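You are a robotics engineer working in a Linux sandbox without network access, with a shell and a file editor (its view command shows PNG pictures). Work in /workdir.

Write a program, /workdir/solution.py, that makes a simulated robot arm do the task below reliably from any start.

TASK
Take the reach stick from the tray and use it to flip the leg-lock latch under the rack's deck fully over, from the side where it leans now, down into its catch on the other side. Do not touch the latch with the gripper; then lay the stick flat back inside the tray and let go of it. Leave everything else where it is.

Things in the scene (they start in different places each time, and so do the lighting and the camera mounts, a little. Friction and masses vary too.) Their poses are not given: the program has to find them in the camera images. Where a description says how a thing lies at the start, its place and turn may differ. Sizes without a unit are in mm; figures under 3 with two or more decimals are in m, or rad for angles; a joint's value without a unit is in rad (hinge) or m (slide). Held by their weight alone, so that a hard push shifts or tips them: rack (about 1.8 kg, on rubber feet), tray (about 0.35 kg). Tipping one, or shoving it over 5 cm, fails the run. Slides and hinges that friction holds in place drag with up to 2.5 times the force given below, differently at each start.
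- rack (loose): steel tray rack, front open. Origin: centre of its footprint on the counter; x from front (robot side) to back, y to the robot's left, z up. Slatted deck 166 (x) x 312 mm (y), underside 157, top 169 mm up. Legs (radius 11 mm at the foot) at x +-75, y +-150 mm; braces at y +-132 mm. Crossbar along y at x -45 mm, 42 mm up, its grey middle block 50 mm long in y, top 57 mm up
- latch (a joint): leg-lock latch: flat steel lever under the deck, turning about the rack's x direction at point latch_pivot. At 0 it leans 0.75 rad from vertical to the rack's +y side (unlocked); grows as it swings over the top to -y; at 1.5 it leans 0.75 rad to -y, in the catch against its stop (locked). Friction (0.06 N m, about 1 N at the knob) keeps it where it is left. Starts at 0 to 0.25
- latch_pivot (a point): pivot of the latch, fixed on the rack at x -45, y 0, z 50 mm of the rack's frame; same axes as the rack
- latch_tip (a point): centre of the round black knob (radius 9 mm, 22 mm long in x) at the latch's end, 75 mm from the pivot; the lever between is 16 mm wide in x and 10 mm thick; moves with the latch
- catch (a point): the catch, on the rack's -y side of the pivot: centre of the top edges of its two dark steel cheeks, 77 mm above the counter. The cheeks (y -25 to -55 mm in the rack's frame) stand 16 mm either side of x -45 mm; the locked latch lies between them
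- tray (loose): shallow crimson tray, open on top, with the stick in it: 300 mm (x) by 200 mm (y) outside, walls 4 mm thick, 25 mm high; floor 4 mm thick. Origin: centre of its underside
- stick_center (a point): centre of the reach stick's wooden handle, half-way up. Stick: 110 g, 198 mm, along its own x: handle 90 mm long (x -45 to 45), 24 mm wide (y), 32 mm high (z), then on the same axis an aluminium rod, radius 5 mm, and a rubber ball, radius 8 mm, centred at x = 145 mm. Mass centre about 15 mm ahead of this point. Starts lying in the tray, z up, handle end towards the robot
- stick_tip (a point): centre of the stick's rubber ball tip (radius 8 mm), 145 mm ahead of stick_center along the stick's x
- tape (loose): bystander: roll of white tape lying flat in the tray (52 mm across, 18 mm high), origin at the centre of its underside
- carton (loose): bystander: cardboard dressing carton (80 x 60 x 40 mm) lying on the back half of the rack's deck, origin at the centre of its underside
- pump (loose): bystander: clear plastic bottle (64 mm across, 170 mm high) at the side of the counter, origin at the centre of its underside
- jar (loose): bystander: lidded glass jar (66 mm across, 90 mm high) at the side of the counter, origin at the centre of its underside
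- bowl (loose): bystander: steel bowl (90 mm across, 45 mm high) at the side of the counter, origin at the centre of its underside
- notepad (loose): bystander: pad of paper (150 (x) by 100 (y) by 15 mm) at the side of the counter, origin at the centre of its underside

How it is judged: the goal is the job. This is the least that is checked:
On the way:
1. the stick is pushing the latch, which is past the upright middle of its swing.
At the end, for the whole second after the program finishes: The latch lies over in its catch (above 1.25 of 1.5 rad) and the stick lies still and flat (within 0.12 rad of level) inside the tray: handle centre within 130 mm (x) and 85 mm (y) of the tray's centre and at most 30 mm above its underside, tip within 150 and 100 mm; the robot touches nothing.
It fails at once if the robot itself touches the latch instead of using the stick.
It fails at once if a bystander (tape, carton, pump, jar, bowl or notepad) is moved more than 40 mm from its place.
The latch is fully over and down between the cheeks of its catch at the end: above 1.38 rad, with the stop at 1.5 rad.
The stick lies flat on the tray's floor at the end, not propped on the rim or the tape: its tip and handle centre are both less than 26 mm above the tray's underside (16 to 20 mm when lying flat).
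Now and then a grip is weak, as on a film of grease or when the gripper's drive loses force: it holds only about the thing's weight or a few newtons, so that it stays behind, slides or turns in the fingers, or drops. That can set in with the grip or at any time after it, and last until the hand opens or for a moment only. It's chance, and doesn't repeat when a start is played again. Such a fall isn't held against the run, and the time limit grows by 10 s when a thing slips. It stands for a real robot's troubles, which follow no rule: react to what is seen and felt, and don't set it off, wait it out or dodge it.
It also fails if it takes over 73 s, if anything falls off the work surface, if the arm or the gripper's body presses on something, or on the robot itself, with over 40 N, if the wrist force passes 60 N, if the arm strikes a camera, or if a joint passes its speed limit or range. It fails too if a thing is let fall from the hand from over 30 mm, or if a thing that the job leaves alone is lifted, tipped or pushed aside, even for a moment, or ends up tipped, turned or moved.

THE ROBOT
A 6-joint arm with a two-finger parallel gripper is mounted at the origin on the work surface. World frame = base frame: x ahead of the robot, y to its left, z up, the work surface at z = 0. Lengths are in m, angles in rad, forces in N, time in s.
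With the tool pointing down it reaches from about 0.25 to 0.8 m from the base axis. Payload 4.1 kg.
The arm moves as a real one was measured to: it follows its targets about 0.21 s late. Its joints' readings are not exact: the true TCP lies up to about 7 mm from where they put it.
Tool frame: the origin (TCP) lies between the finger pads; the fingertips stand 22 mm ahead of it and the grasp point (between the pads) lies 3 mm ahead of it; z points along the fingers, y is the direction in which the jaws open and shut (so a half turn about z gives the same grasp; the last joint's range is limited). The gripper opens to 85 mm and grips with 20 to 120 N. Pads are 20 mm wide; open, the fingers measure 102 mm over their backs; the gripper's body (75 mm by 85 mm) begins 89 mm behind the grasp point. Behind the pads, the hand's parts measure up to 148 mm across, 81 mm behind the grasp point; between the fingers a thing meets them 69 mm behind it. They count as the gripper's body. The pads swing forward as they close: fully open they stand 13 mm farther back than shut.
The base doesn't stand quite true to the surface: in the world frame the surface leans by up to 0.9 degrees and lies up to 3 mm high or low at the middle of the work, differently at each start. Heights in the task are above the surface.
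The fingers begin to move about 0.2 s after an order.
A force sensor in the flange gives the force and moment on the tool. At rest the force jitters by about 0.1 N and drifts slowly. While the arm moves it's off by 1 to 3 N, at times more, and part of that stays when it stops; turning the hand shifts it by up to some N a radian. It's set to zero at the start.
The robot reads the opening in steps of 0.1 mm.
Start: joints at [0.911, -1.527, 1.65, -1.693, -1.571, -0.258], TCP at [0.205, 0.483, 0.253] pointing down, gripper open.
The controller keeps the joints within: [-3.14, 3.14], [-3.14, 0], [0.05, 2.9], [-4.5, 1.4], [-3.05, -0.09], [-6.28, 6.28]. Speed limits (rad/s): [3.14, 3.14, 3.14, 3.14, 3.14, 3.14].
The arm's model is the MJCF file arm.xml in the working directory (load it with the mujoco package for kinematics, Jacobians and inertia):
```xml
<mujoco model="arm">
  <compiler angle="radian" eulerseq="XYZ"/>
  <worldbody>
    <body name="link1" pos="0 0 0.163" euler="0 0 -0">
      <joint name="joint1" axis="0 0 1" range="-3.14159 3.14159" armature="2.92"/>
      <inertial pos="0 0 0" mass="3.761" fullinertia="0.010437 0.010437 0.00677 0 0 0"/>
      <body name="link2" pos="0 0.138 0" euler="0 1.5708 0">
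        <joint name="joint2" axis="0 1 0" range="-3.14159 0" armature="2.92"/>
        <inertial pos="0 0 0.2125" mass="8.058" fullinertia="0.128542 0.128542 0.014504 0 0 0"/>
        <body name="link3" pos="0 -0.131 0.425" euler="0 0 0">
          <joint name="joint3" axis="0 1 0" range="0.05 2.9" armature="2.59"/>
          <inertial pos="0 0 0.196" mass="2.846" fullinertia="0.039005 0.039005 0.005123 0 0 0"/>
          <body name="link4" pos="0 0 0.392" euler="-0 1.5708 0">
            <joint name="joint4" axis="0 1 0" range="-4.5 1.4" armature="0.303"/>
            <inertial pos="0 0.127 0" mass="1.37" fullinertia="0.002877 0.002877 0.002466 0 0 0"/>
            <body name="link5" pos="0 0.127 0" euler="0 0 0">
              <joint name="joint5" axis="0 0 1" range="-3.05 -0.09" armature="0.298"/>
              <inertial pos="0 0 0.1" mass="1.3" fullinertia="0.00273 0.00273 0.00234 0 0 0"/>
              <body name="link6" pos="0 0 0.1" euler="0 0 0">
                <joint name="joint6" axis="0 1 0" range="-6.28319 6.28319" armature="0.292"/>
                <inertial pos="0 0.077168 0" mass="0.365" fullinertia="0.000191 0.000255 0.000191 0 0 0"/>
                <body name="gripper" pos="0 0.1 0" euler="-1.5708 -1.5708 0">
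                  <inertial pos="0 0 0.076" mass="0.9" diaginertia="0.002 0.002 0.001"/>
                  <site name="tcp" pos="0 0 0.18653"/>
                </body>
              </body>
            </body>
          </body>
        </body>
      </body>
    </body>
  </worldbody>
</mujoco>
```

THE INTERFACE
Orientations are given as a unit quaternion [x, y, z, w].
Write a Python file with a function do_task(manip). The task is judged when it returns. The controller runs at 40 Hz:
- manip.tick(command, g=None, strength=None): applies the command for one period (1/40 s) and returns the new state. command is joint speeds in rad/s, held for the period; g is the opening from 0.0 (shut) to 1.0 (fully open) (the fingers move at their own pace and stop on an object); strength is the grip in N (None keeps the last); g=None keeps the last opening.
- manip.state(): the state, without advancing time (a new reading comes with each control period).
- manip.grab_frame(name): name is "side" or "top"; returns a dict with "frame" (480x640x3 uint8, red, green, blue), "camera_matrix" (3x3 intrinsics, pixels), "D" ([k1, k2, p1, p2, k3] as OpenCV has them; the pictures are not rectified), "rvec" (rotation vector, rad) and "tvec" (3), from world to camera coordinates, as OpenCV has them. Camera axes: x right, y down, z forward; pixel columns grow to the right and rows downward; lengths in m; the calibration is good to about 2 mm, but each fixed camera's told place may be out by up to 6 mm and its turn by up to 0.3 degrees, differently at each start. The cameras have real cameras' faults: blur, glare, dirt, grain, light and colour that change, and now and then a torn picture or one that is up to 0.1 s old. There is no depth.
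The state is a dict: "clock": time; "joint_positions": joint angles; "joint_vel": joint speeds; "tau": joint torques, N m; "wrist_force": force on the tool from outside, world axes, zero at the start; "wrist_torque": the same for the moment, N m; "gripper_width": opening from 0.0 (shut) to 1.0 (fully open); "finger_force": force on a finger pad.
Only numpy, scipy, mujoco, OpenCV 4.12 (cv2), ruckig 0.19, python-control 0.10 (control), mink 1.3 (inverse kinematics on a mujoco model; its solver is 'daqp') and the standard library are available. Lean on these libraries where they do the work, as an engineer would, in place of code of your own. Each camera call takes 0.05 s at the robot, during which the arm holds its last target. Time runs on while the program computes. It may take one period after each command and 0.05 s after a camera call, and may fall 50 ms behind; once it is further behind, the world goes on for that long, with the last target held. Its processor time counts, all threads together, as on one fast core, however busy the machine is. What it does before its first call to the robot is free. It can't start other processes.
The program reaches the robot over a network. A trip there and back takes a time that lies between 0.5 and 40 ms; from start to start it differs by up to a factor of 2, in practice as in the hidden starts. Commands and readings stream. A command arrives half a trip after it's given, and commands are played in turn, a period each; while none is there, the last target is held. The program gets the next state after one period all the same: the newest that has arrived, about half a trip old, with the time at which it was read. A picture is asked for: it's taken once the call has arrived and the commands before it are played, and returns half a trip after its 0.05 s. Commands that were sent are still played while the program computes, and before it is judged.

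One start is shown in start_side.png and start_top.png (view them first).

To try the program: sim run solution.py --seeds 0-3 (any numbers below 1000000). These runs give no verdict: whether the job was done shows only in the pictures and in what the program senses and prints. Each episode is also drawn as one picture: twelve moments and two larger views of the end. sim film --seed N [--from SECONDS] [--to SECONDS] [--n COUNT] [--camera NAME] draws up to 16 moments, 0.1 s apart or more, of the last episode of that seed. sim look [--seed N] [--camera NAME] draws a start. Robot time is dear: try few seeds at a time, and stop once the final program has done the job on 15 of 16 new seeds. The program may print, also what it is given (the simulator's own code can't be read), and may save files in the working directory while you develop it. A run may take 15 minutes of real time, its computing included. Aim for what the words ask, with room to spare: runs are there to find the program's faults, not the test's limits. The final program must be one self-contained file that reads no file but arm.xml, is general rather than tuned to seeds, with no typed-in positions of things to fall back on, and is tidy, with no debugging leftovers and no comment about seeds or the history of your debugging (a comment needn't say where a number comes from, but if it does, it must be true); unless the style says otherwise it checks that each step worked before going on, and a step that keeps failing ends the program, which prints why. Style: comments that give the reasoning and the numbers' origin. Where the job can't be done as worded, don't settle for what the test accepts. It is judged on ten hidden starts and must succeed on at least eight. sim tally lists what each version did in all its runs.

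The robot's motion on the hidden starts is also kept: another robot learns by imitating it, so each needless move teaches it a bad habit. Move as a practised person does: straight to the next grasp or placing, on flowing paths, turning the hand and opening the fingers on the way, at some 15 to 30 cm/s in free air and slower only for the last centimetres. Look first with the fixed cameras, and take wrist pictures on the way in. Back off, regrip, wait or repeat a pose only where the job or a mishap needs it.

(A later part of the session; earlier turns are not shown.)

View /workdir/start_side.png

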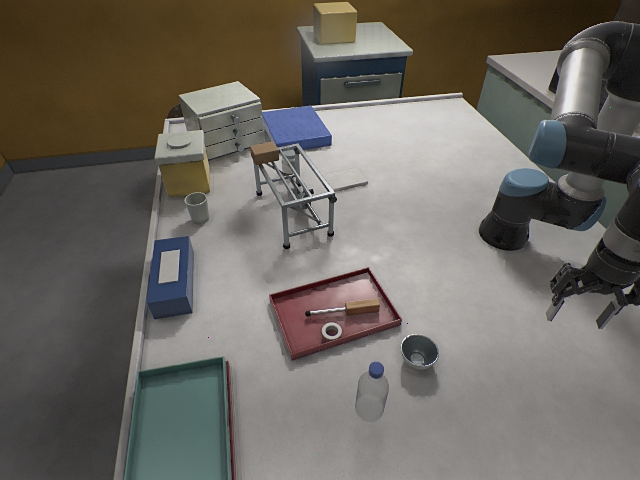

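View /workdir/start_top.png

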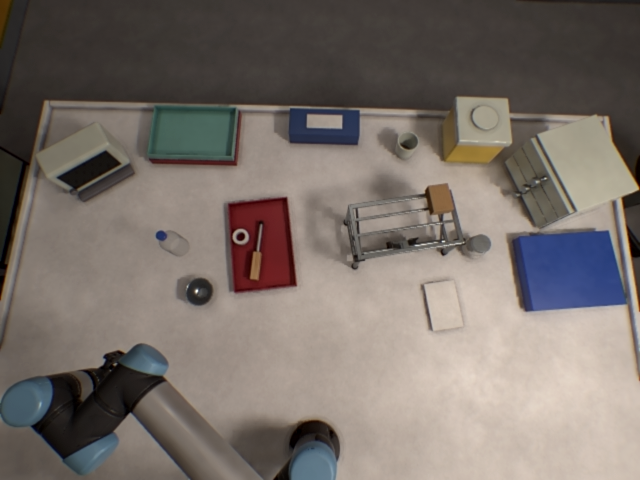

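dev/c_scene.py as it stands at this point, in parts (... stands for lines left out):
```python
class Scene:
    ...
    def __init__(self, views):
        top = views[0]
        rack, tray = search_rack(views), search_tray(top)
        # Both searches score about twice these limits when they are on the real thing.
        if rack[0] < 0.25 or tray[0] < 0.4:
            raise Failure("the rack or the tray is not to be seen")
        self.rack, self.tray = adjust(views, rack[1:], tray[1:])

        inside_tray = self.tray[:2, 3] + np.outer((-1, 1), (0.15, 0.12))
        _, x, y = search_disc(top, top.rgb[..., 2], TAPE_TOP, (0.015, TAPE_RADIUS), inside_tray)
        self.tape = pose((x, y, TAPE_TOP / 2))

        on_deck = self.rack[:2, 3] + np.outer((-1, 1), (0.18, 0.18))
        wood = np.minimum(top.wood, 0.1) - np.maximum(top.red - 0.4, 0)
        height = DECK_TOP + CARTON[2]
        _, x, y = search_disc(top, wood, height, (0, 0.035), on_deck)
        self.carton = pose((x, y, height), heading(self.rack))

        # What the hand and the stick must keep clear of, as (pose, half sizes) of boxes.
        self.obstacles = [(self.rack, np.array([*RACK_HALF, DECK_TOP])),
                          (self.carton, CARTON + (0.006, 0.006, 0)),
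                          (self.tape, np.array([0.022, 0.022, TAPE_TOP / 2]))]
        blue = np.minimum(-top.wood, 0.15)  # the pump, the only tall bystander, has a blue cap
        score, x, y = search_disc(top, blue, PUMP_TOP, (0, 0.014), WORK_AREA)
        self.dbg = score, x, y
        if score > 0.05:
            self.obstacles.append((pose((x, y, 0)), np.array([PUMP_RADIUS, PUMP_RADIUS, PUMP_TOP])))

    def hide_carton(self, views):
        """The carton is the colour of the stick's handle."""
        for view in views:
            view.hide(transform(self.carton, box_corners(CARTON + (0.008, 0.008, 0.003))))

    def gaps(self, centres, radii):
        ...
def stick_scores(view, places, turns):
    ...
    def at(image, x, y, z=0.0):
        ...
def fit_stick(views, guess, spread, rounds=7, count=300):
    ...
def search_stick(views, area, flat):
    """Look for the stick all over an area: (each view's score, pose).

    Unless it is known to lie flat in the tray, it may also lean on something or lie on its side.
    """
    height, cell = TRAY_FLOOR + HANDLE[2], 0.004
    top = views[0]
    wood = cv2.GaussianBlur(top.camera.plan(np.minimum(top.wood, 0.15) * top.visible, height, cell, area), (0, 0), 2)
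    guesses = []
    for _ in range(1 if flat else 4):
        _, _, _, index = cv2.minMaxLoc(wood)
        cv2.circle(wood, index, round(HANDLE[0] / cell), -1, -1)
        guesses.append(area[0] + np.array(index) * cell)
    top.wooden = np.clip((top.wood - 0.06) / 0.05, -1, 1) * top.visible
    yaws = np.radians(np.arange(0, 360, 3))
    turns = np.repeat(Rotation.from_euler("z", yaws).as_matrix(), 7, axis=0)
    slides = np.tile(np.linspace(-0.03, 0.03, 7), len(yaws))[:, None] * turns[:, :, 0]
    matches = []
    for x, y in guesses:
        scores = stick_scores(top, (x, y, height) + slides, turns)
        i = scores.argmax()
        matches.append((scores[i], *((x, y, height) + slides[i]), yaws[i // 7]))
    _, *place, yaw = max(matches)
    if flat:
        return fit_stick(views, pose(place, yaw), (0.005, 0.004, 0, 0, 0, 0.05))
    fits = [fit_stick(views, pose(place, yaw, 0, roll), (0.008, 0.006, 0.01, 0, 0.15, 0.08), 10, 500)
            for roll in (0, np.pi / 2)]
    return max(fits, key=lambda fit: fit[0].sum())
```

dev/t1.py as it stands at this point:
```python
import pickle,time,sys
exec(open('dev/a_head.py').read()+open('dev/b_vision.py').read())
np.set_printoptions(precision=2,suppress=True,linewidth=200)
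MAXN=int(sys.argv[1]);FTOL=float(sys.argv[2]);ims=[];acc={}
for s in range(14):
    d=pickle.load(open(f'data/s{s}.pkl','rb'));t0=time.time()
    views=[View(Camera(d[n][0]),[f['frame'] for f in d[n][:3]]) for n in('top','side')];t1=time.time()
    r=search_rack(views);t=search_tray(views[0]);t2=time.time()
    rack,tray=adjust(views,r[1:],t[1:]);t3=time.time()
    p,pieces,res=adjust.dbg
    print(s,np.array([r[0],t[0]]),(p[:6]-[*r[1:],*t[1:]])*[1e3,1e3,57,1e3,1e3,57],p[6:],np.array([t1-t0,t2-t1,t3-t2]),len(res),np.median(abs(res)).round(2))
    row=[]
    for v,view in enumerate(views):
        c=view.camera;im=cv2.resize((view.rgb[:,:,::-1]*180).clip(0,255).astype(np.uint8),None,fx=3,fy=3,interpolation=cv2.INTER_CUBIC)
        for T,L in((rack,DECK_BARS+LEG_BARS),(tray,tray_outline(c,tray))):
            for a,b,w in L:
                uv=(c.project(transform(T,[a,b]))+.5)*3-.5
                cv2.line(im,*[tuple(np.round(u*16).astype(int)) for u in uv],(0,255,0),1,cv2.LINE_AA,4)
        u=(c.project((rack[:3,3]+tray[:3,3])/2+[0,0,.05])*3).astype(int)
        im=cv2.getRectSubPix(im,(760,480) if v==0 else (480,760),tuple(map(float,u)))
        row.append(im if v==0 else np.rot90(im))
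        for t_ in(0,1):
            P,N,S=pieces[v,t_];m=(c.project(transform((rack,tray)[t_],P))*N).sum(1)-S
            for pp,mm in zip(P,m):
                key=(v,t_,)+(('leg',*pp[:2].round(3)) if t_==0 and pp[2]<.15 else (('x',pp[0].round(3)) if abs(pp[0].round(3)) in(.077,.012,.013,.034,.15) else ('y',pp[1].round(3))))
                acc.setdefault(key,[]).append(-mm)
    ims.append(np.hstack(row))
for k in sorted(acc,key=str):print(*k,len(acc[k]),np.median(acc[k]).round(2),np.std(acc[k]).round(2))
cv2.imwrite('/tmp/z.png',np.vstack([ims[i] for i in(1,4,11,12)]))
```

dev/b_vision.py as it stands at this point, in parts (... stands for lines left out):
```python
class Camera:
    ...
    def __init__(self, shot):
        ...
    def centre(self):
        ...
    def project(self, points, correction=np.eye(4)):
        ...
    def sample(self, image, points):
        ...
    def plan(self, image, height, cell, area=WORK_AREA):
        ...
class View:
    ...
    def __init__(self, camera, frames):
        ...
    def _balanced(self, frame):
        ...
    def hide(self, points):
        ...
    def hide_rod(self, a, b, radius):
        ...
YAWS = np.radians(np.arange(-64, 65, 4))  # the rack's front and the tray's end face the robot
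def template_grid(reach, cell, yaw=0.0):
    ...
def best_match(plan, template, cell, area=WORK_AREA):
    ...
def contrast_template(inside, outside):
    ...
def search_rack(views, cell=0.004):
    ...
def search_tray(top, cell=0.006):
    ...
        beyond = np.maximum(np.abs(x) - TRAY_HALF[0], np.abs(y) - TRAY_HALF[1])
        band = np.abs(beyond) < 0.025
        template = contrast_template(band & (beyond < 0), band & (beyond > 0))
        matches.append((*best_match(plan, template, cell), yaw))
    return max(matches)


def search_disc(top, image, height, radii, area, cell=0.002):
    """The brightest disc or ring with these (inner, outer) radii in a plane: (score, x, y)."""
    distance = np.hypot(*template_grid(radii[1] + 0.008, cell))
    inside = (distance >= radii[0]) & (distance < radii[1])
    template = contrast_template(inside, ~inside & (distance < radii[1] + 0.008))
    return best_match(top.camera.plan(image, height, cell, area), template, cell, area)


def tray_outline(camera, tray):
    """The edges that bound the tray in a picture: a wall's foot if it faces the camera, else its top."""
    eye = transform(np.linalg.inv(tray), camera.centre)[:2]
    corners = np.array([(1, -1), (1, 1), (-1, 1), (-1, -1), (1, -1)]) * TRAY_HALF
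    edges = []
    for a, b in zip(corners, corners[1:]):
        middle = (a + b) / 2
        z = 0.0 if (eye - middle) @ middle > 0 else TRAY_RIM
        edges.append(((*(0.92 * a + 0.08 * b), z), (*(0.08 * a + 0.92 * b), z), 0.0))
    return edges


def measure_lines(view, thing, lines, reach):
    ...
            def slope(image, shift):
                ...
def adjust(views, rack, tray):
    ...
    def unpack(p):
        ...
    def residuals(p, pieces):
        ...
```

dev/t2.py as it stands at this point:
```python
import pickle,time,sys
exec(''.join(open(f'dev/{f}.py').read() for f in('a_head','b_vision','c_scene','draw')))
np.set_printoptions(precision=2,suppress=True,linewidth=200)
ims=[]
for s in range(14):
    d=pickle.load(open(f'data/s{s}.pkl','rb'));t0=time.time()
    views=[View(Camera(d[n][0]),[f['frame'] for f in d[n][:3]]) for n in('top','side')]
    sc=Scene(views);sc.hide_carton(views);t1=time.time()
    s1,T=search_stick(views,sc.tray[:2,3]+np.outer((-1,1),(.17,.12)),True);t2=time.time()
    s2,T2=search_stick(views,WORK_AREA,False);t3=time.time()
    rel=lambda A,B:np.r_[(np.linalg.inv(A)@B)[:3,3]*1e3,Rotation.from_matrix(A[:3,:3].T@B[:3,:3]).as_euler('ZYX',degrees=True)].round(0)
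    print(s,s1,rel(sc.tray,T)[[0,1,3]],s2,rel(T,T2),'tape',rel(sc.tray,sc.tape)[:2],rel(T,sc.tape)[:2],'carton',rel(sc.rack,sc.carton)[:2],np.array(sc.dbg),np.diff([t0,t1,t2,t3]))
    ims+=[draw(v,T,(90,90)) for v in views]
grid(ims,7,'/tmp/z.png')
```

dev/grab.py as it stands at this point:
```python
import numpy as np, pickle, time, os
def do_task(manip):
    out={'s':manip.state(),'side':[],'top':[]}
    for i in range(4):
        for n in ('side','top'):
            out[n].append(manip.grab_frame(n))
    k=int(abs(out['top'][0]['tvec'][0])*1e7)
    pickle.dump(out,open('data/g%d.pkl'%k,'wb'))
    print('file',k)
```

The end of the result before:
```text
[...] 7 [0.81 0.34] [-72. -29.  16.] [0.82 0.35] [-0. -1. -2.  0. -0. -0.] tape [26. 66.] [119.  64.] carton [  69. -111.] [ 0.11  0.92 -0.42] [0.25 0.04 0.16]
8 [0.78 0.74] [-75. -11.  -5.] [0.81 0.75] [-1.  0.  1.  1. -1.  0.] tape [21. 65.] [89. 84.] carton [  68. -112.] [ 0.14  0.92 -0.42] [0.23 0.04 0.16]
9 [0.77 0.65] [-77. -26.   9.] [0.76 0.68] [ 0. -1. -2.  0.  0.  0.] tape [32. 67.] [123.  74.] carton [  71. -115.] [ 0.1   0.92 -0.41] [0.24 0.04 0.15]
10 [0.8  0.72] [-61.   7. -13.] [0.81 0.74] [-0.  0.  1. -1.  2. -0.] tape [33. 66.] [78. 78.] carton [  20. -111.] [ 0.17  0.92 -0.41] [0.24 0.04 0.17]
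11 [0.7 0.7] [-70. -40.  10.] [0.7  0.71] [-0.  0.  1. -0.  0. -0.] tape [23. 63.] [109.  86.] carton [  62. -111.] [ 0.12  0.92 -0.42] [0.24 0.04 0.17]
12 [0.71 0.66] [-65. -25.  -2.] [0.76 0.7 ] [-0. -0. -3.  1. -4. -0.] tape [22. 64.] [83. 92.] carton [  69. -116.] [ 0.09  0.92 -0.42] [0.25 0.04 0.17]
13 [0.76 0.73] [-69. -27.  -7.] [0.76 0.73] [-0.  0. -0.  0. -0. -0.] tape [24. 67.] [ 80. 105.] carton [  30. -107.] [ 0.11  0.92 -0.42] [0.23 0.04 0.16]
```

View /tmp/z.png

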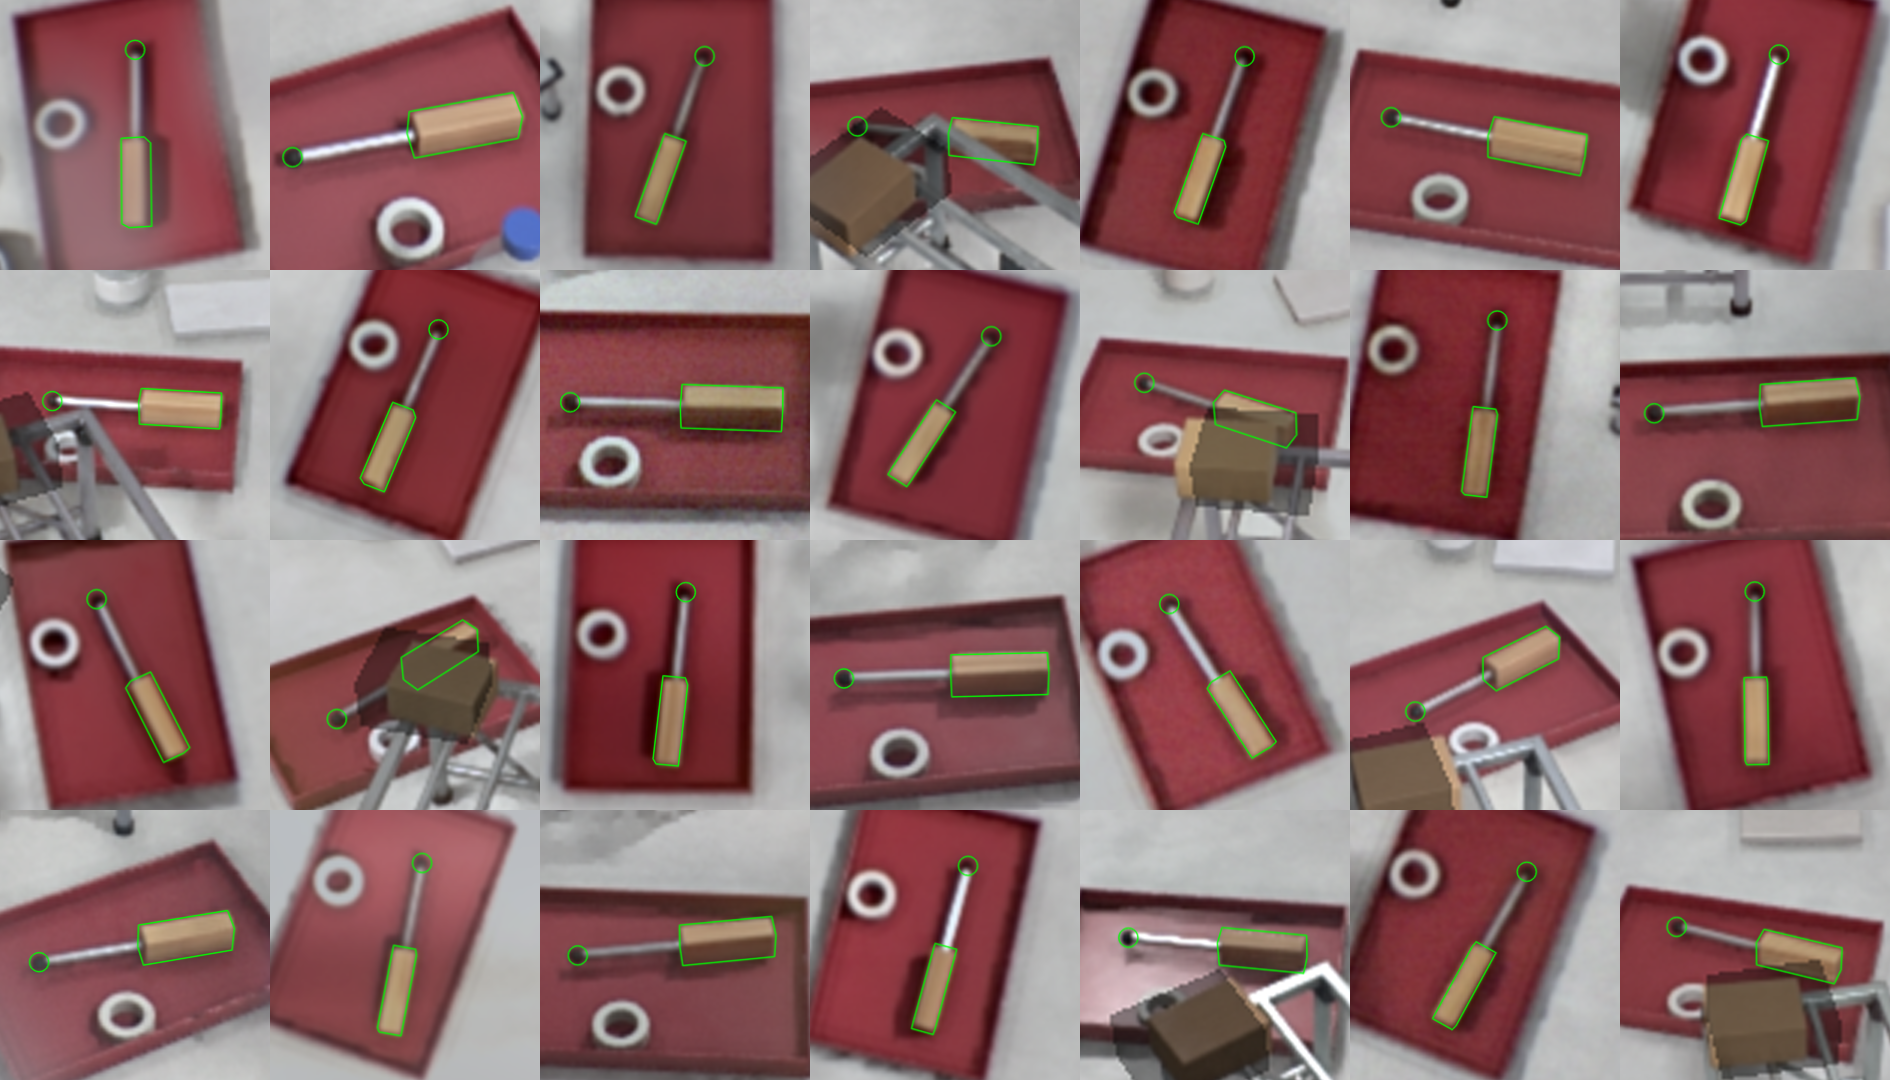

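```bash
cd /workdir; python - <<'E'
s=open('dev/c_scene.py').read()
a=s.index('        inside_tray =');b=s.index('    def hide_carton')
s=s[:a]+'''        self.tape = search_tape(top, self.tray)
        self.carton = search_carton(top, self.rack)
        # What the hand and the stick must keep clear of, as (pose, half sizes) of boxes.
        self.obstacles = [(self.rack, np.array([*RACK_HALF, DECK_TOP])),
                          (self.carton, CARTON + (0.006, 0.006, 0)),
                          (self.tape, np.array([TAPE_RADIUS, TAPE_RADIUS, TAPE_TOP]))]
        self.obstacles += [(pump, np.array([PUMP_RADIUS, PUMP_RADIUS, PUMP_TOP]))
                           for pump in search_pumps(top)]

'''+s[b:]
s=s.replace('''    wood = cv2.GaussianBlur(top.camera.plan(np.minimum(top.wood, 0.15) * top.visible, height, cell, area), (0, 0), 2)
''','''    wood = top.camera.plan(np.clip(top.wood, -0.05, 0.15) * top.visible, height, cell, area)
    wood = cv2.GaussianBlur(wood, (0, 0), 2) - cv2.GaussianBlur(wood, (0, 0), 6)  # handle-sized spots
''').replace('1 if flat else 4','2 if flat else 8')
open('dev/c_scene.py','w').write(s)
s=open('dev/b_vision.py').read()
a=s.index('def search_disc');b=s.index('def tray_outline')
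s=s[:a]+'''def around(T, reach):
    """The square area of the counter around a pose."""
    return T[:2, 3] + np.array([[-reach], [reach]])


def search_tape(top, tray, cell=0.002):
    """Match a white ring, in the blue channel where the tray is dark."""
    area = around(tray, 0.15)
    distance = np.hypot(*template_grid(TAPE_RADIUS + 0.008, cell))
    ring = (distance > TAPE_RADIUS - 0.011) & (distance < TAPE_RADIUS)
    template = contrast_template(ring, ~ring & (distance < TAPE_RADIUS + 0.008))
    _, x, y = best_match(top.camera.plan(top.rgb[..., 2], TAPE_TOP, cell, area), template, cell, area)
    return on_counter(x, y, heading(tray))


def search_carton(top, rack, cell=0.003):
    """Match a brown rectangle on the deck."""
    area, height = around(rack, 0.18), DECK_TOP + CARTON[2]
    x, y = template_grid(0.07, cell, heading(rack))
    beyond = np.maximum(np.abs(x) - CARTON[0], np.abs(y) - CARTON[1])
    template = contrast_template(beyond < 0, (beyond > 0) & (beyond < 0.015))
    _, x, y = best_match(top.camera.plan(np.maximum(top.wood, 0), height, cell, area), template, cell, area)
    return pose((x, y, height), heading(rack))


def search_pumps(top, cell=0.003):
    """The pump is the one bystander taller than the stick is carried.  Its cap is a small blue spot."""
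    blue = top.camera.plan(top.wood, PUMP_TOP, cell) < -0.12
    _, _, stats, centres = cv2.connectedComponentsWithStats(blue.astype(np.uint8))
    return [pose((*(WORK_AREA[0] + centre * cell), 0)) for stat, centre in zip(stats * cell, centres)
            if 0.015 < min(stat[2:4]) and max(stat[2:4]) < 0.055]


'''+s[b:]
open('dev/b_vision.py','w').write(s)
t=open('dev/t2.py').read().replace('np.array(sc.dbg)','[o[0][:2,3] for o in sc.obstacles[3:]]');open('dev/t2.py','w').write(t)
E
python dev/t2.py
cat > dev/d_arm.py <<'E'

# ------------------------------------------------------------------------------------- the arm

PERIOD = 1 / 40
FREE_SPEED, ACCELERATION, JERK = 0.28, 1.0, 8.0
TURN_RADIUS = 0.17  # a turn of the hand counts as the path of a point this far from its axis
# Of the arm's lag of 0.21 s, about 0.1 s was measured to be a delay and 0.11 s a first-order lag.
# Leading the targets by a little less than the latter keeps the hand on curves, without overshoot.
LEAD, DELAY_TICKS = 0.09, 5
GRIP_FORCE = 80  # a push of 6 N on the rod pries at the pads' edges with about 30 N


class Path:
    """A smooth curve of poses: a cubic B-spline with the given poses as its control points."""

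    def __init__(self, poses, samples=120):
        first = Rotation.from_matrix(poses[0][:3, :3])
        controls = [[*T[:3, 3], *(Rotation.from_matrix(T[:3, :3]) * first.inv()).as_rotvec()] for T in poses]
        degree = min(3, len(poses) - 1)
        knots = np.r_[[0] * degree, np.linspace(0, 1, len(poses) - degree + 1), [1] * degree]
        self.first = first
        self.points = BSpline(knots, controls, degree)(np.linspace(0, 1, samples))
        steps = np.diff(self.points, axis=0) * ([1] * 3 + [TURN_RADIUS] * 3)
        lengths = np.linalg.norm(steps, axis=1) + 1e-9
        self.distances = np.r_[0, np.cumsum(lengths)]
        self.length = self.distances[-1]
        bends = np.linalg.norm(np.diff(steps / lengths[:, None], axis=0), axis=1) / lengths[1:]
        self.curvatures = np.r_[0, bends, 0]

    def at(self, distance):
        point = np.array([np.interp(distance, self.distances, column) for column in self.points.T])
        T = pose(point[:3])
        T[:3, :3] = (Rotation.from_rotvec(point[3:]) * self.first).as_matrix()
        return T

    def carry(self, points):
        """Where points in the moving frame are along the whole path."""
        turns = (Rotation.from_rotvec(self.points[:, 3:]) * self.first).as_matrix()
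        return self.points[:, None, :3] + np.einsum("nij,kj->nki", turns, points)


class Arm:
    """Moves the hand along paths, works the gripper and keeps the wrist's recent readings."""

    def __init__(self, manip):
        self.manip = manip
        self.model = mujoco.MjModel.from_xml_path("arm.xml")
        self.state = manip.state()
        self.target = np.array(self.state["joint_positions"], float)  # what the controller was told
        self.planned = mink.Configuration(self.model, self.target.copy())
        self.sensed = mink.Configuration(self.model, self.target.copy())
        self.reach = mink.FrameTask("tcp", "site", position_cost=1.0, orientation_cost=0.3)
        self.limits = [mink.ConfigurationLimit(self.model)]
        self.opening = FULL_OPENING  # as ordered
        self.wrenches = []

    @property
    def goal(self):
        """The hand's pose at the end of what has been commanded."""
        return self.planned.get_transform_frame_to_world("tcp", "site").as_matrix()

    @property
    def hand(self):
        """The hand's pose as the joints' readings put it."""
        self.sensed.update(np.array(self.state["joint_positions"], float))
        return self.sensed.get_transform_frame_to_world("tcp", "site").as_matrix()

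    @property
    def width(self):
        return self.state["gripper_width"] * FULL_OPENING

    def wrench(self, ticks=2, ago=0):
        """The wrist's force and moment, averaged over some ticks that ended some ticks ago."""
        end = max(len(self.wrenches) - ago, 1)
        return np.mean(self.wrenches[max(end - ticks, 0):end], axis=0)

    def tick(self, joints=None):
        """Let one period pass while steering to the given joint angles, or else the planned ones."""
        speeds = ((self.planned.q if joints is None else joints) - self.target) / PERIOD
        speeds /= max(1.0, np.abs(speeds).max() / 2.5)  # the joints' limit is 3.14
        self.target += speeds * PERIOD
        self.state = self.manip.tick(speeds, self.opening / FULL_OPENING, GRIP_FORCE)
        self.wrenches.append(np.r_[self.state["wrist_force"], self.state["wrist_torque"]])

    def steer(self, T):
        before = self.planned.q
        self.reach.set_target(mink.SE3.from_matrix(T))
        for _ in range(2):
            velocity = mink.solve_ik(self.planned, [self.reach], PERIOD, "daqp", 1e-5, limits=self.limits)
            self.planned.integrate_inplace(velocity, PERIOD)
        if np.linalg.norm(self.goal[:3, 3] - T[:3, 3]) > 0.005:
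            raise Failure("the path leaves the arm's reach")
        self.tick(self.planned.q + (self.planned.q - before) * LEAD / PERIOD)

    def follow(self, path, zones=(), until=None):
        """Move along a path; zones are (distance before its end, speed from there on).

        until(distance left) is asked at every tick.  If it says yes, the arm halts where it is
        and True is returned.
        """
        limits = np.minimum(FREE_SPEED, np.sqrt(ACCELERATION / (path.curvatures + 1e-6)))
        for before_end, speed in zones:
            limits = np.where(path.distances >= path.length - before_end, np.minimum(limits, speed), limits)
        timing, now, following = ruckig.Ruckig(1, PERIOD), ruckig.InputParameter(1), ruckig.OutputParameter(1)
        now.target_position, now.max_acceleration, now.max_jerk = [path.length], [ACCELERATION], [JERK]
        result, ticks_after = ruckig.Result.Working, 0
        while ticks_after < DELAY_TICKS:
            distance = now.current_position[0]
            if result == ruckig.Result.Working:
                # The highest speed from which gentle braking meets every limit ahead.
                ahead = path.distances - distance
                room = np.maximum(ahead - 0.1 * now.current_velocity[0], 0)
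                now.max_velocity = [np.sqrt(limits ** 2 + 1.2 * ACCELERATION * room)[ahead > -0.002].min()]
                result = timing.update(now, following)
                following.pass_to_input(now)
            else:
                ticks_after += 1
            self.steer(path.at(now.current_position[0]))
            if until and until(path.length - distance):
                self.halt()
                return True
        return False

    def halt(self):
        """Take the target back to where the arm is, so that it does not run on after it."""
        self.planned.update(np.array(self.state["joint_positions"], float))
        self.tick()

    def wait(self, done, seconds):
        """Hold still until done() or for some seconds; says whether done() came true."""
        for _ in range(round(seconds / PERIOD)):
            if done():
                return True
            self.tick()
        return done()

    def settle(self):
        self.wait(lambda: np.linalg.norm(self.hand[:3, 3] - self.goal[:3, 3]) < 0.001, 0.5)

    def hide_in(self, views):
        """Mark what the arm covers in the views, by rods a little thicker than its links."""
        hand, data = self.hand, self.sensed.data
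        links = [pose(data.xpos[i]) for i in range(1, 8)]
        for i, link in enumerate(links):
            link[:3, :3] = data.xmat[i + 1].reshape(3, 3)
        spread = self.width / 2
        rods = [(links[1], (0, 0, 0), (0, 0, 0.425), 0.07), (links[2], (0, 0.13, 0), (0, 0, 0), 0.07),
                (links[2], (0, 0, 0), (0, 0, 0.392), 0.055), (links[3], (0, -0.01, 0), (0, 0.127, 0), 0.05),
                (links[4], (0, 0, -0.02), (0, 0, 0.1), 0.048), (hand, (0, 0, -0.3), (0, 0, -0.12), 0.046)]
        for side in (-1, 1):
            rods += [(hand, (0, side * 0.02, -0.09), (0, side * (spread + 0.028), -0.06), 0.022),
                     (hand, (0, side * (spread + 0.02), -0.06), (0, side * (spread + 0.008), -0.025), 0.02),
                     (hand, (0, side * (spread + 0.004), -0.02), (0, side * (spread + 0.004), 0.012), 0.013)]
        for view in views:
            for T, a, b, radius in rods:
                view.hide_rod(transform(T, a), transform(T, b), radius)


def hand_spheres(opening):
    """The hand and the wrist as spheres in the tool frame: rows of (x, y, z, radius)."""
    spheres = [(0, 0, -0.12, 0.05), (0, 0, -0.18, 0.045), (0, 0, -0.26, 0.06)]
    for side in (-1, 1):
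        spheres += [(0, side * (opening / 2 + 0.002), 0.01, 0.012),
                    (0, side * (opening / 2 + 0.008), -0.025, 0.02), (0, side * 0.046, -0.072, 0.028)]
    return np.array(spheres)


def stick_spheres(stick):
    """The stick at a pose, in the same form."""
    x = np.r_[np.linspace(-0.033, 0.033, 3), np.linspace(0.065, TIP_X, 5)]
    radii = np.where(x < HANDLE[0], 0.018, BALL_RADIUS)
    return np.c_[transform(stick, np.outer(x, (1, 0, 0))), radii]
E
cat > dev/e_task.py <<'E'

# ------------------------------------------------------------------------------------- the job

UP = np.array([0, 0, 1.0])
CLEARANCE = 0.025  # twice what the cameras' and the arm's errors are likely to add up to
OPEN_BY = 0.036  # the jaws open this much wider than the handle
GRASP_RISE = 0.017  # of the TCP over the stick's axis: the fingertips stay 11 mm off the floor

ROD_HEIGHT = 0.097
ENTRY_Y = 0.088
TIP_OUTSIDE, TIP_INSIDE = -0.115, -0.008
STOP_FORCE = 5.5


def rod_at_stop(height):
    """The rod's y in the rack's frame when it lies against the locked lever at some height."""
    return (ROD_RADIUS + LEVER_HALF_THICKNESS) / np.cos(LATCH_LEAN) - (height - PIVOT[2]) * np.tan(LATCH_LEAN)


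class Job:
    def __init__(self, manip):
        self.manip, self.arm = manip, Arm(manip)
        self.cameras = {}
        self.first_views = self.look(3)
        self.scene = Scene(self.first_views)
        self.scene.hide_carton(self.first_views)
        self.grip = None

    def look(self, count=1):
        views = []
        for name in ("top", "side"):
            shots = [self.manip.grab_frame(name) for _ in range(count)]
            if name not in self.cameras:
                self.cameras[name] = Camera(shots[0])
            views.append(View(self.cameras[name], [shot["frame"] for shot in shots]))
        return views

    def route(self, leave, arrive):
        """The shortest of some smooth paths that keeps clear: straight, or bowed back or up."""
        spheres = hand_spheres(self.arm.opening if self.grip is None else self.arm.width)
        if self.grip is not None:
            spheres = np.vstack([spheres, stick_spheres(self.grip)])
        a, b = leave[-1], arrive[0]
        line = Path([a, b], 2)
        back = -self.scene.rack[:3, 0]
        bows = sorted(itertools.product((0, 0.05, 0.1, 0.15, 0.2, 0.26), (0, 0.06, 0.12, 0.2), (0.25, 0.5, 0.75)),
                      key=lambda bow: bow[0] + 1.5 * bow[1])
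        best, best_slack = None, -np.inf
        for out, up, where in bows:
            path = Path([*leave, shifted(line.at(where * line.length), out * back + up * UP), *arrive])
            gaps = self.scene.gaps(path.carry(spheres[:, :3]), spheres[:, 3])
            wanted = np.minimum(CLEARANCE, np.minimum(gaps[:, 0], gaps[:, -1]) - 0.003)
            slack = (gaps.min(axis=1) - wanted).min()
            if slack > best_slack:
                best, best_slack = path, slack
            if slack >= 0:
                break
        print('route', out, up, where, round(best_slack, 3), round(best.length, 3))
        return best

    def hand_for(self, stick):
        return stick @ np.linalg.inv(self.grip)

    def at_rack(self, tip_x, y):
        return self.hand_for(self.scene.rack @ pose((tip_x - TIP_X, y, ROD_HEIGHT)))

    def touch_test(self, within, force):
        arm, zero = self.arm, []

        def touched(left):
            if left > within:
                return False
            if not zero:
                zero.append(arm.wrench(4))
            return (arm.wrench() - zero[0])[2] > force
        return touched

    def run(self):
        arm, scene = self.arm, self.scene
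        _, stick = search_stick(self.first_views, around(scene.tray, 0.17), True)
        grasps = [stick @ pose((MASS_CENTRE_X, 0, GRASP_RISE), yaw, 0, np.pi) for yaw in (0, np.pi)]
        grasp = max(grasps, key=lambda T: T[:3, 0] @ arm.goal[:3, 0])
        arm.opening = 2 * HANDLE[1] + OPEN_BY
        MARK('approach')
        arm.follow(self.route([arm.goal], [shifted(grasp, 0.12 * UP), shifted(grasp, 0.05 * UP), grasp]), [(0.015, 0.06)])
        MARK('close')
        arm.opening = 0
        arm.wait(lambda: arm.state['finger_force'] > 60, 1.2)
        self.grip = np.linalg.inv(grasp) @ stick
        MARK('carry')
        here = arm.goal
        arm.follow(self.route([here, shifted(here, 0.035 * UP), shifted(here, 0.08 * UP)], [self.at_rack(TIP_OUTSIDE, ENTRY_Y)]))
        MARK('look1', self)
        self.look()
        MARK('push')
        end = rod_at_stop(ROD_HEIGHT)
        zero = arm.wrench(4)
        lever = PIVOT[0] - (TIP_INSIDE - TIP_X + MASS_CENTRE_X)
        path = Path([arm.goal, self.at_rack(-0.06, ENTRY_Y), self.at_rack(TIP_INSIDE, ENTRY_Y), self.at_rack(TIP_INSIDE, ENTRY_Y - 0.03),
                     self.at_rack(TIP_INSIDE, 0.02), self.at_rack(TIP_INSIDE, end - 0.025)])
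        hit = arm.follow(path, [(0.125, 0.1), (0.04, 0.025)], lambda left: (arm.wrench() - zero)[5] / lever > STOP_FORCE)
        y = (np.linalg.inv(scene.rack) @ arm.hand @ self.grip)[1, 3]
        print('stop', hit, y - end)
        MARK('withdraw')
        arm.follow(Path([arm.goal, self.at_rack(TIP_INSIDE, y + 0.02), self.at_rack(-0.06, y + 0.02), self.at_rack(TIP_OUTSIDE, y + 0.02)]))
        MARK('look2', self)
        self.look()
        MARK('return')
        rest = self.hand_for(scene.tray @ pose((-0.055, -0.025, TRAY_FLOOR + HANDLE[2])))
        hit = arm.follow(self.route([arm.goal], [shifted(rest, 0.08 * UP), shifted(rest, 0.035 * UP), shifted(rest, -0.01 * UP)]),
                         [(0.028, 0.035), (0.016, 0.02)], self.touch_test(0.028, 3))
        print('touch', hit, arm.hand[2, 3] - rest[2, 3])
        MARK('open')
        arm.opening = 2 * HANDLE[1] + OPEN_BY
        arm.wait(lambda: arm.width > 0.036, 1)
        MARK('retreat')
        arm.follow(Path([arm.goal, shifted(arm.goal, 0.09 * UP)]))
        MARK('look3', self)
        self.look()


def do_task(manip):
    Job(manip).run()
E
cat > dev/rec.py <<'E'

import pickle, os, time
LOG={'ticks':[],'frames':[],'marks':[]}
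def MARK(name,job=None):
    LOG['marks'].append((name,len(LOG['ticks']),len(LOG['frames']),None if job is None else job.grip))
class Proxy:
    def __init__(s,m): s.m=m
    def state(s): return s.m.state()
    def tick(s,c,g=None,strength=None):
        st=s.m.tick(c,g,strength);LOG['ticks'].append(dict(st,cmd=np.array(c),g=g));return st
    def grab_frame(s,n):
        f=s.m.grab_frame(n);LOG['frames'].append((n,len(LOG['ticks']),f,s.m.state()));return f
_do=do_task
def do_task(m):
    try: _do(Proxy(m))
    finally:
        k=int(abs(LOG['frames'][0][2]['tvec'][0])*1e7);pickle.dump(LOG,open('data/g%d.pkl'%k,'wb'));print('file',k)
E
cat > dev/go.sh <<'E'
cd /workdir; cat dev/a_head.py dev/b_vision.py dev/c_scene.py dev/d_arm.py dev/e_task.py > dev/cand.py; cat dev/cand.py dev/rec.py $2 > dev/run.py
sim run dev/run.py --seeds $1 > /tmp/o.txt; cat /tmp/o.txt; python - <<'F'
import re,os
t=open('/tmp/o.txt').read()
for s,k in re.findall(r'seed (\d+): .*?file (\d+)',t,re.S): os.rename(f'data/g{k}.pkl',f'data/r{s}.pkl')
F
E
bash dev/go.sh 2-3
```

```text
0 [0.55 0.81] [-57.  -4.  -8.] [0.56 0.81] [ 0. -1. -1.  0.  0.  0.] tape [22. 63.] [68. 78.] carton [  48. -115.] [array([0.58, 0.45])] [0.43 0.07 0.25]
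1 [0.77 0.42] [-65.  20. -18.] [0.78 0.5 ] [ 1.  1.  2. -0. -3.  0.] tape [32. 64.] [78. 73.] carton [  48. -118.] [array([0.61, 0.47])] [0.3  0.05 0.21]
2 [0.81 0.9 ] [-48. -11.  -4.] [0.83 0.91] [-0.  1.  2. -0.  0. -0.] tape [29. 64.] [73. 80.] carton [  52. -114.] [array([0.61, 0.46])] [0.35 0.07 0.27]
3 [0.75 0.83] [-86.  -9.  -0.] [0.77 0.83] [-0. -1. -1.  0. -2. -0.] tape [29. 68.] [114.  79.] carton [  52. -110.] [array([0.62, 0.42])] [0.31 0.05 0.22]
4 [0.78 0.77] [-72.   8.  -1.] [0.78 0.79] [-0.  0.  2. -0.  0.  0.] tape [31. 64.] [102.  59.] carton [  51. -118.] [array([0.65, 0.49])] [0.29 0.06 0.24]
5 [0.78 0.63] [-59.  18. -19.] [0.79 0.66] [ 1. -0. -2. -0. -1.  0.] tape [32. 66.] [72. 75.] carton [  48. -107.] [array([0.41, 0.43]), array([0.54, 0.49])] [0.29 0.06 0.23]
6 [0.85 0.74] [-61. -45.   2.] [0.85 0.75] [-0.  0.  2. -0.  1.  0.] tape [34. 65.] [ 99. 106.] carton [  46. -105.] [array([0.6 , 0.47])] [0.3  0.06 0.22]
7 [0.81 0.41] [-72. -29.  16.] [0.82 0.42] [-0. -1. -2.  0. -0. -0.] tape [26. 66.] [119.  64.] carton [  53. -111.] [array([0.59, 0.42])] [0.33 0.06 0.22]
8 [0.78 0.74] [-75. -11.  -5.] [0.81 0.75] [-1.  0.  1.  1. -1.  0.] tape [21. 65.] [89. 84.] carton [  48. -113.] [array([0.59, 0.46])] [0.29 0.05 0.22]
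9 [0.77 0.65] [-77. -26.   9.] [0.76 0.68] [ 0. -1. -2.  0. -0.  0.] tape [32. 67.] [123.  74.] carton [  51. -115.] [array([0.59, 0.49])] [0.3  0.06 0.24]
10 [0.8  0.72] [-61.   7. -13.] [0.81 0.74] [-0.  0.  1. -1.  2. -0.] tape [33. 66.] [78. 78.] carton [  50. -116.] [array([0.59, 0.4 ])] [0.34 0.07 0.26]
11 [0.7 0.7] [-70. -40.  10.] [0.7  0.71] [ 0.  0.  1. -0.  0. -0.] tape [23. 63.] [109.  86.] carton [  44. -113.] [array([0.58, 0.43])] [0.31 0.06 0.25]
12 [0.71 0.63] [-65. -25.  -2.] [0.76 0.68] [-0. -0. -3.  2. -4.  0.] tape [22. 64.] [83. 92.] carton [  51. -117.] [array([0.72, 0.48])] [0.31 0.06 0.26]
13 [0.76 0.76] [-69. -27.  -7.] [0.76 0.76] [ 0. -0. -0.  0. -0. -0.] tape [24. 67.] [ 80. 105.] carton [  46. -109.] [array([0.58, 0.47])] [0.28 0.05 0.23]
seed 2: ran (16.11 s, 0.33 s of it while the program computed)
  peaks (forces smoothed over 0.04 s; joint_speed as a share of its limit): {'wrist_N': 22.06, 'joint_speed': 0.39}
  printed:
    route 0 0 0.25 0.003 0.686
    route 0 0 0.25 0.001 0.286
    stop True -0.00979154724458689
    route 0 0 0.25 0.002 0.374
    touch True 0.00019450611519725158
    file 670209
seed 3: ran (16.77 s, 0.34 s of it while the program computed)
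  peaks (forces smoothed over 0.04 s; joint_speed as a share of its limit): {'wrist_N': 17.42, 'joint_speed': 0.23}
  printed:
    route 0 0 0.25 0.039 0.883
    route 0.05 0 0.25 0.003 0.449
    stop True 0.0026337090323865046
    route 0.05 0 0.25 0.003 0.387
    touch True 0.0009763142577194975
    file 191178
seed 2 drawn, picture: /workdir/pics/film_17_2.png
seed 3 drawn, picture: /workdir/pics/film_17_3.png
2 run
```

View /workdir/pics/film_17_2.png

```bash
cd /workdir; python -c "import matplotlib; print(matplotlib.__version__)"; cat > dev/plot.py <<'E'
import pickle,sys,numpy as np,cv2,mujoco
m=mujoco.MjModel.from_xml_path('arm.xml');d=mujoco.MjData(m)
def fk(q): d.qpos[:]=q;mujoco.mj_kinematics(m,d);return d.site_xpos[0].copy()
cols=[]
for s in sys.argv[1:]:
    L=pickle.load(open(f'data/r{s}.pkl','rb'));T=L['ticks'];t=np.array([x['clock'] for x in T])
    P=np.array([fk(x['joint_positions']) for x in T]);v=np.r_[0,np.linalg.norm(np.diff(P,axis=0),axis=1)/np.maximum(np.diff(t),.01)]
    panels=[('speed',[v],0,.4),('F',np.array([x['wrist_force'] for x in T]).T,-15,25),('M',np.array([x['wrist_torque'] for x in T]).T,-2,2),('width/force',[[x['gripper_width']*85 for x in T],[x['finger_force'] for x in T]],0,100),('cmd',np.array([x['cmd'] for x in T]).T,-1.5,1.5)]
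    ims=[];W=1800//len(sys.argv[1:])
    for n,Y,lo,hi in panels:
        im=np.full((220,W,3),255,np.uint8);X=lambda t_:(t_/t[-1]*(W-10))
        for k in range(int(t[-1])+1):cv2.line(im,(int(X(k)),0),(int(X(k)),220),(235,235,235))
        for k in np.linspace(lo,hi,9 if n!='cmd' else 7):y=int(215-(k-lo)/(hi-lo)*210);cv2.line(im,(0,y),(W,y),(225,225,225));cv2.putText(im,'%g'%k,(0,y),0,.35,(0,0,0))
        for name,i,*_ in L['marks']:
            x=int(X(t[min(i,len(t)-1)]));cv2.line(im,(x,0),(x,220),(150,150,150))
            if n=='speed':cv2.putText(im,name,(x,12+10*(len(name)%3)),0,.4,(0,0,0))
        for y,c in zip(Y,[(0,0,255),(0,160,0),(255,0,0),(0,160,200),(200,0,200),(0,0,0)]):
            cv2.polylines(im,[np.c_[X(t),215-(np.array(y)-lo)/(hi-lo)*210].astype(np.int32)],False,c)
        cv2.putText(im,n,(35,205),0,.5,(0,0,0));ims.append(im)
    cols.append(np.vstack(ims))
cv2.imwrite('/tmp/p.png',np.hstack(cols))
E
python dev/plot.py 2 3
```

View /tmp/p.png

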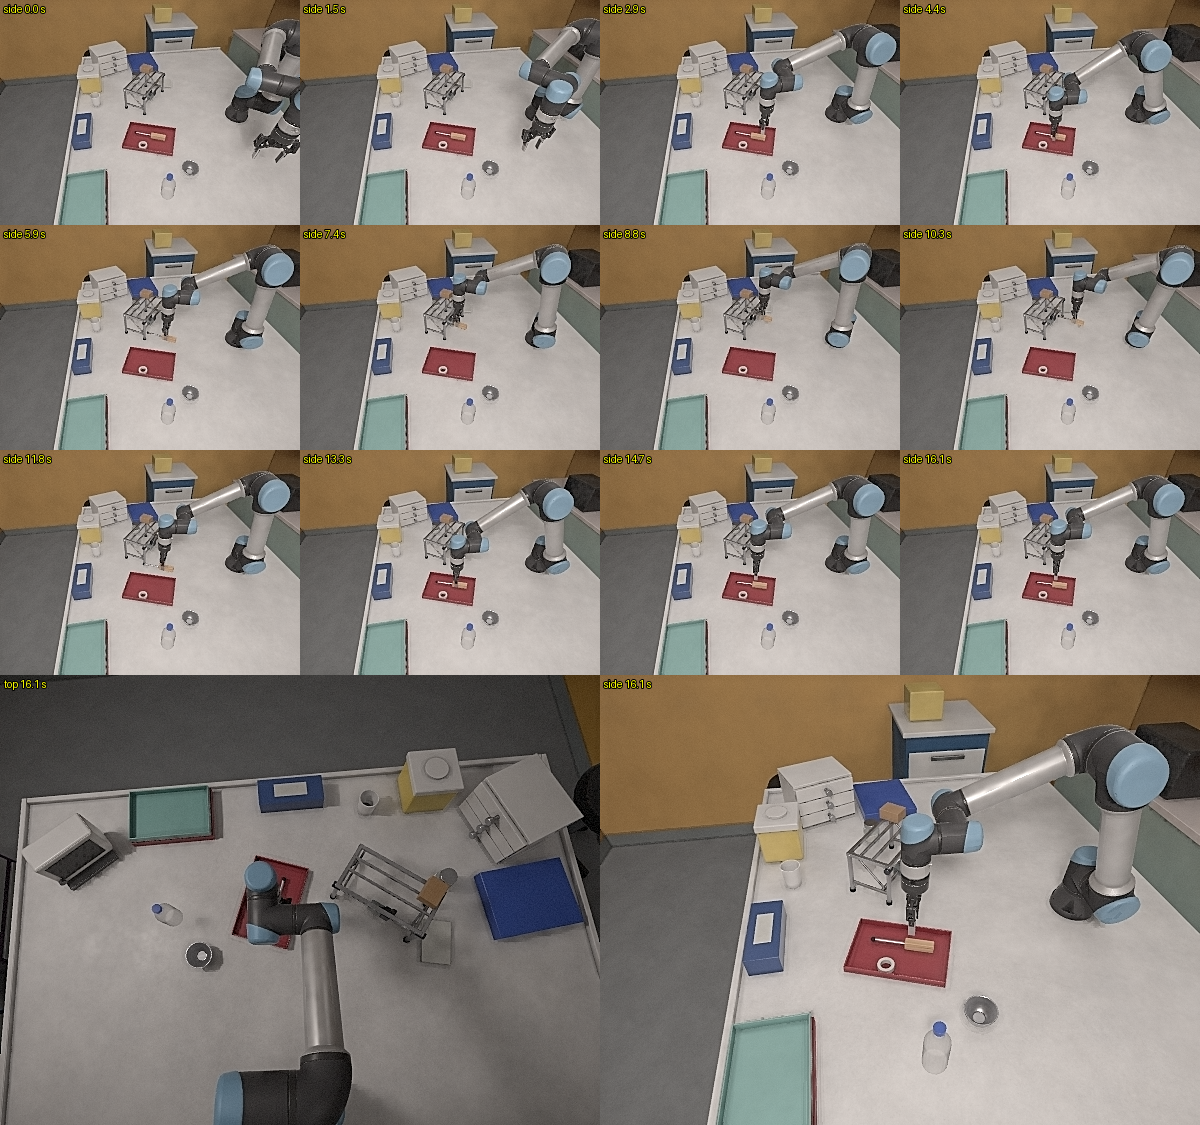

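```text
3.11.2
```

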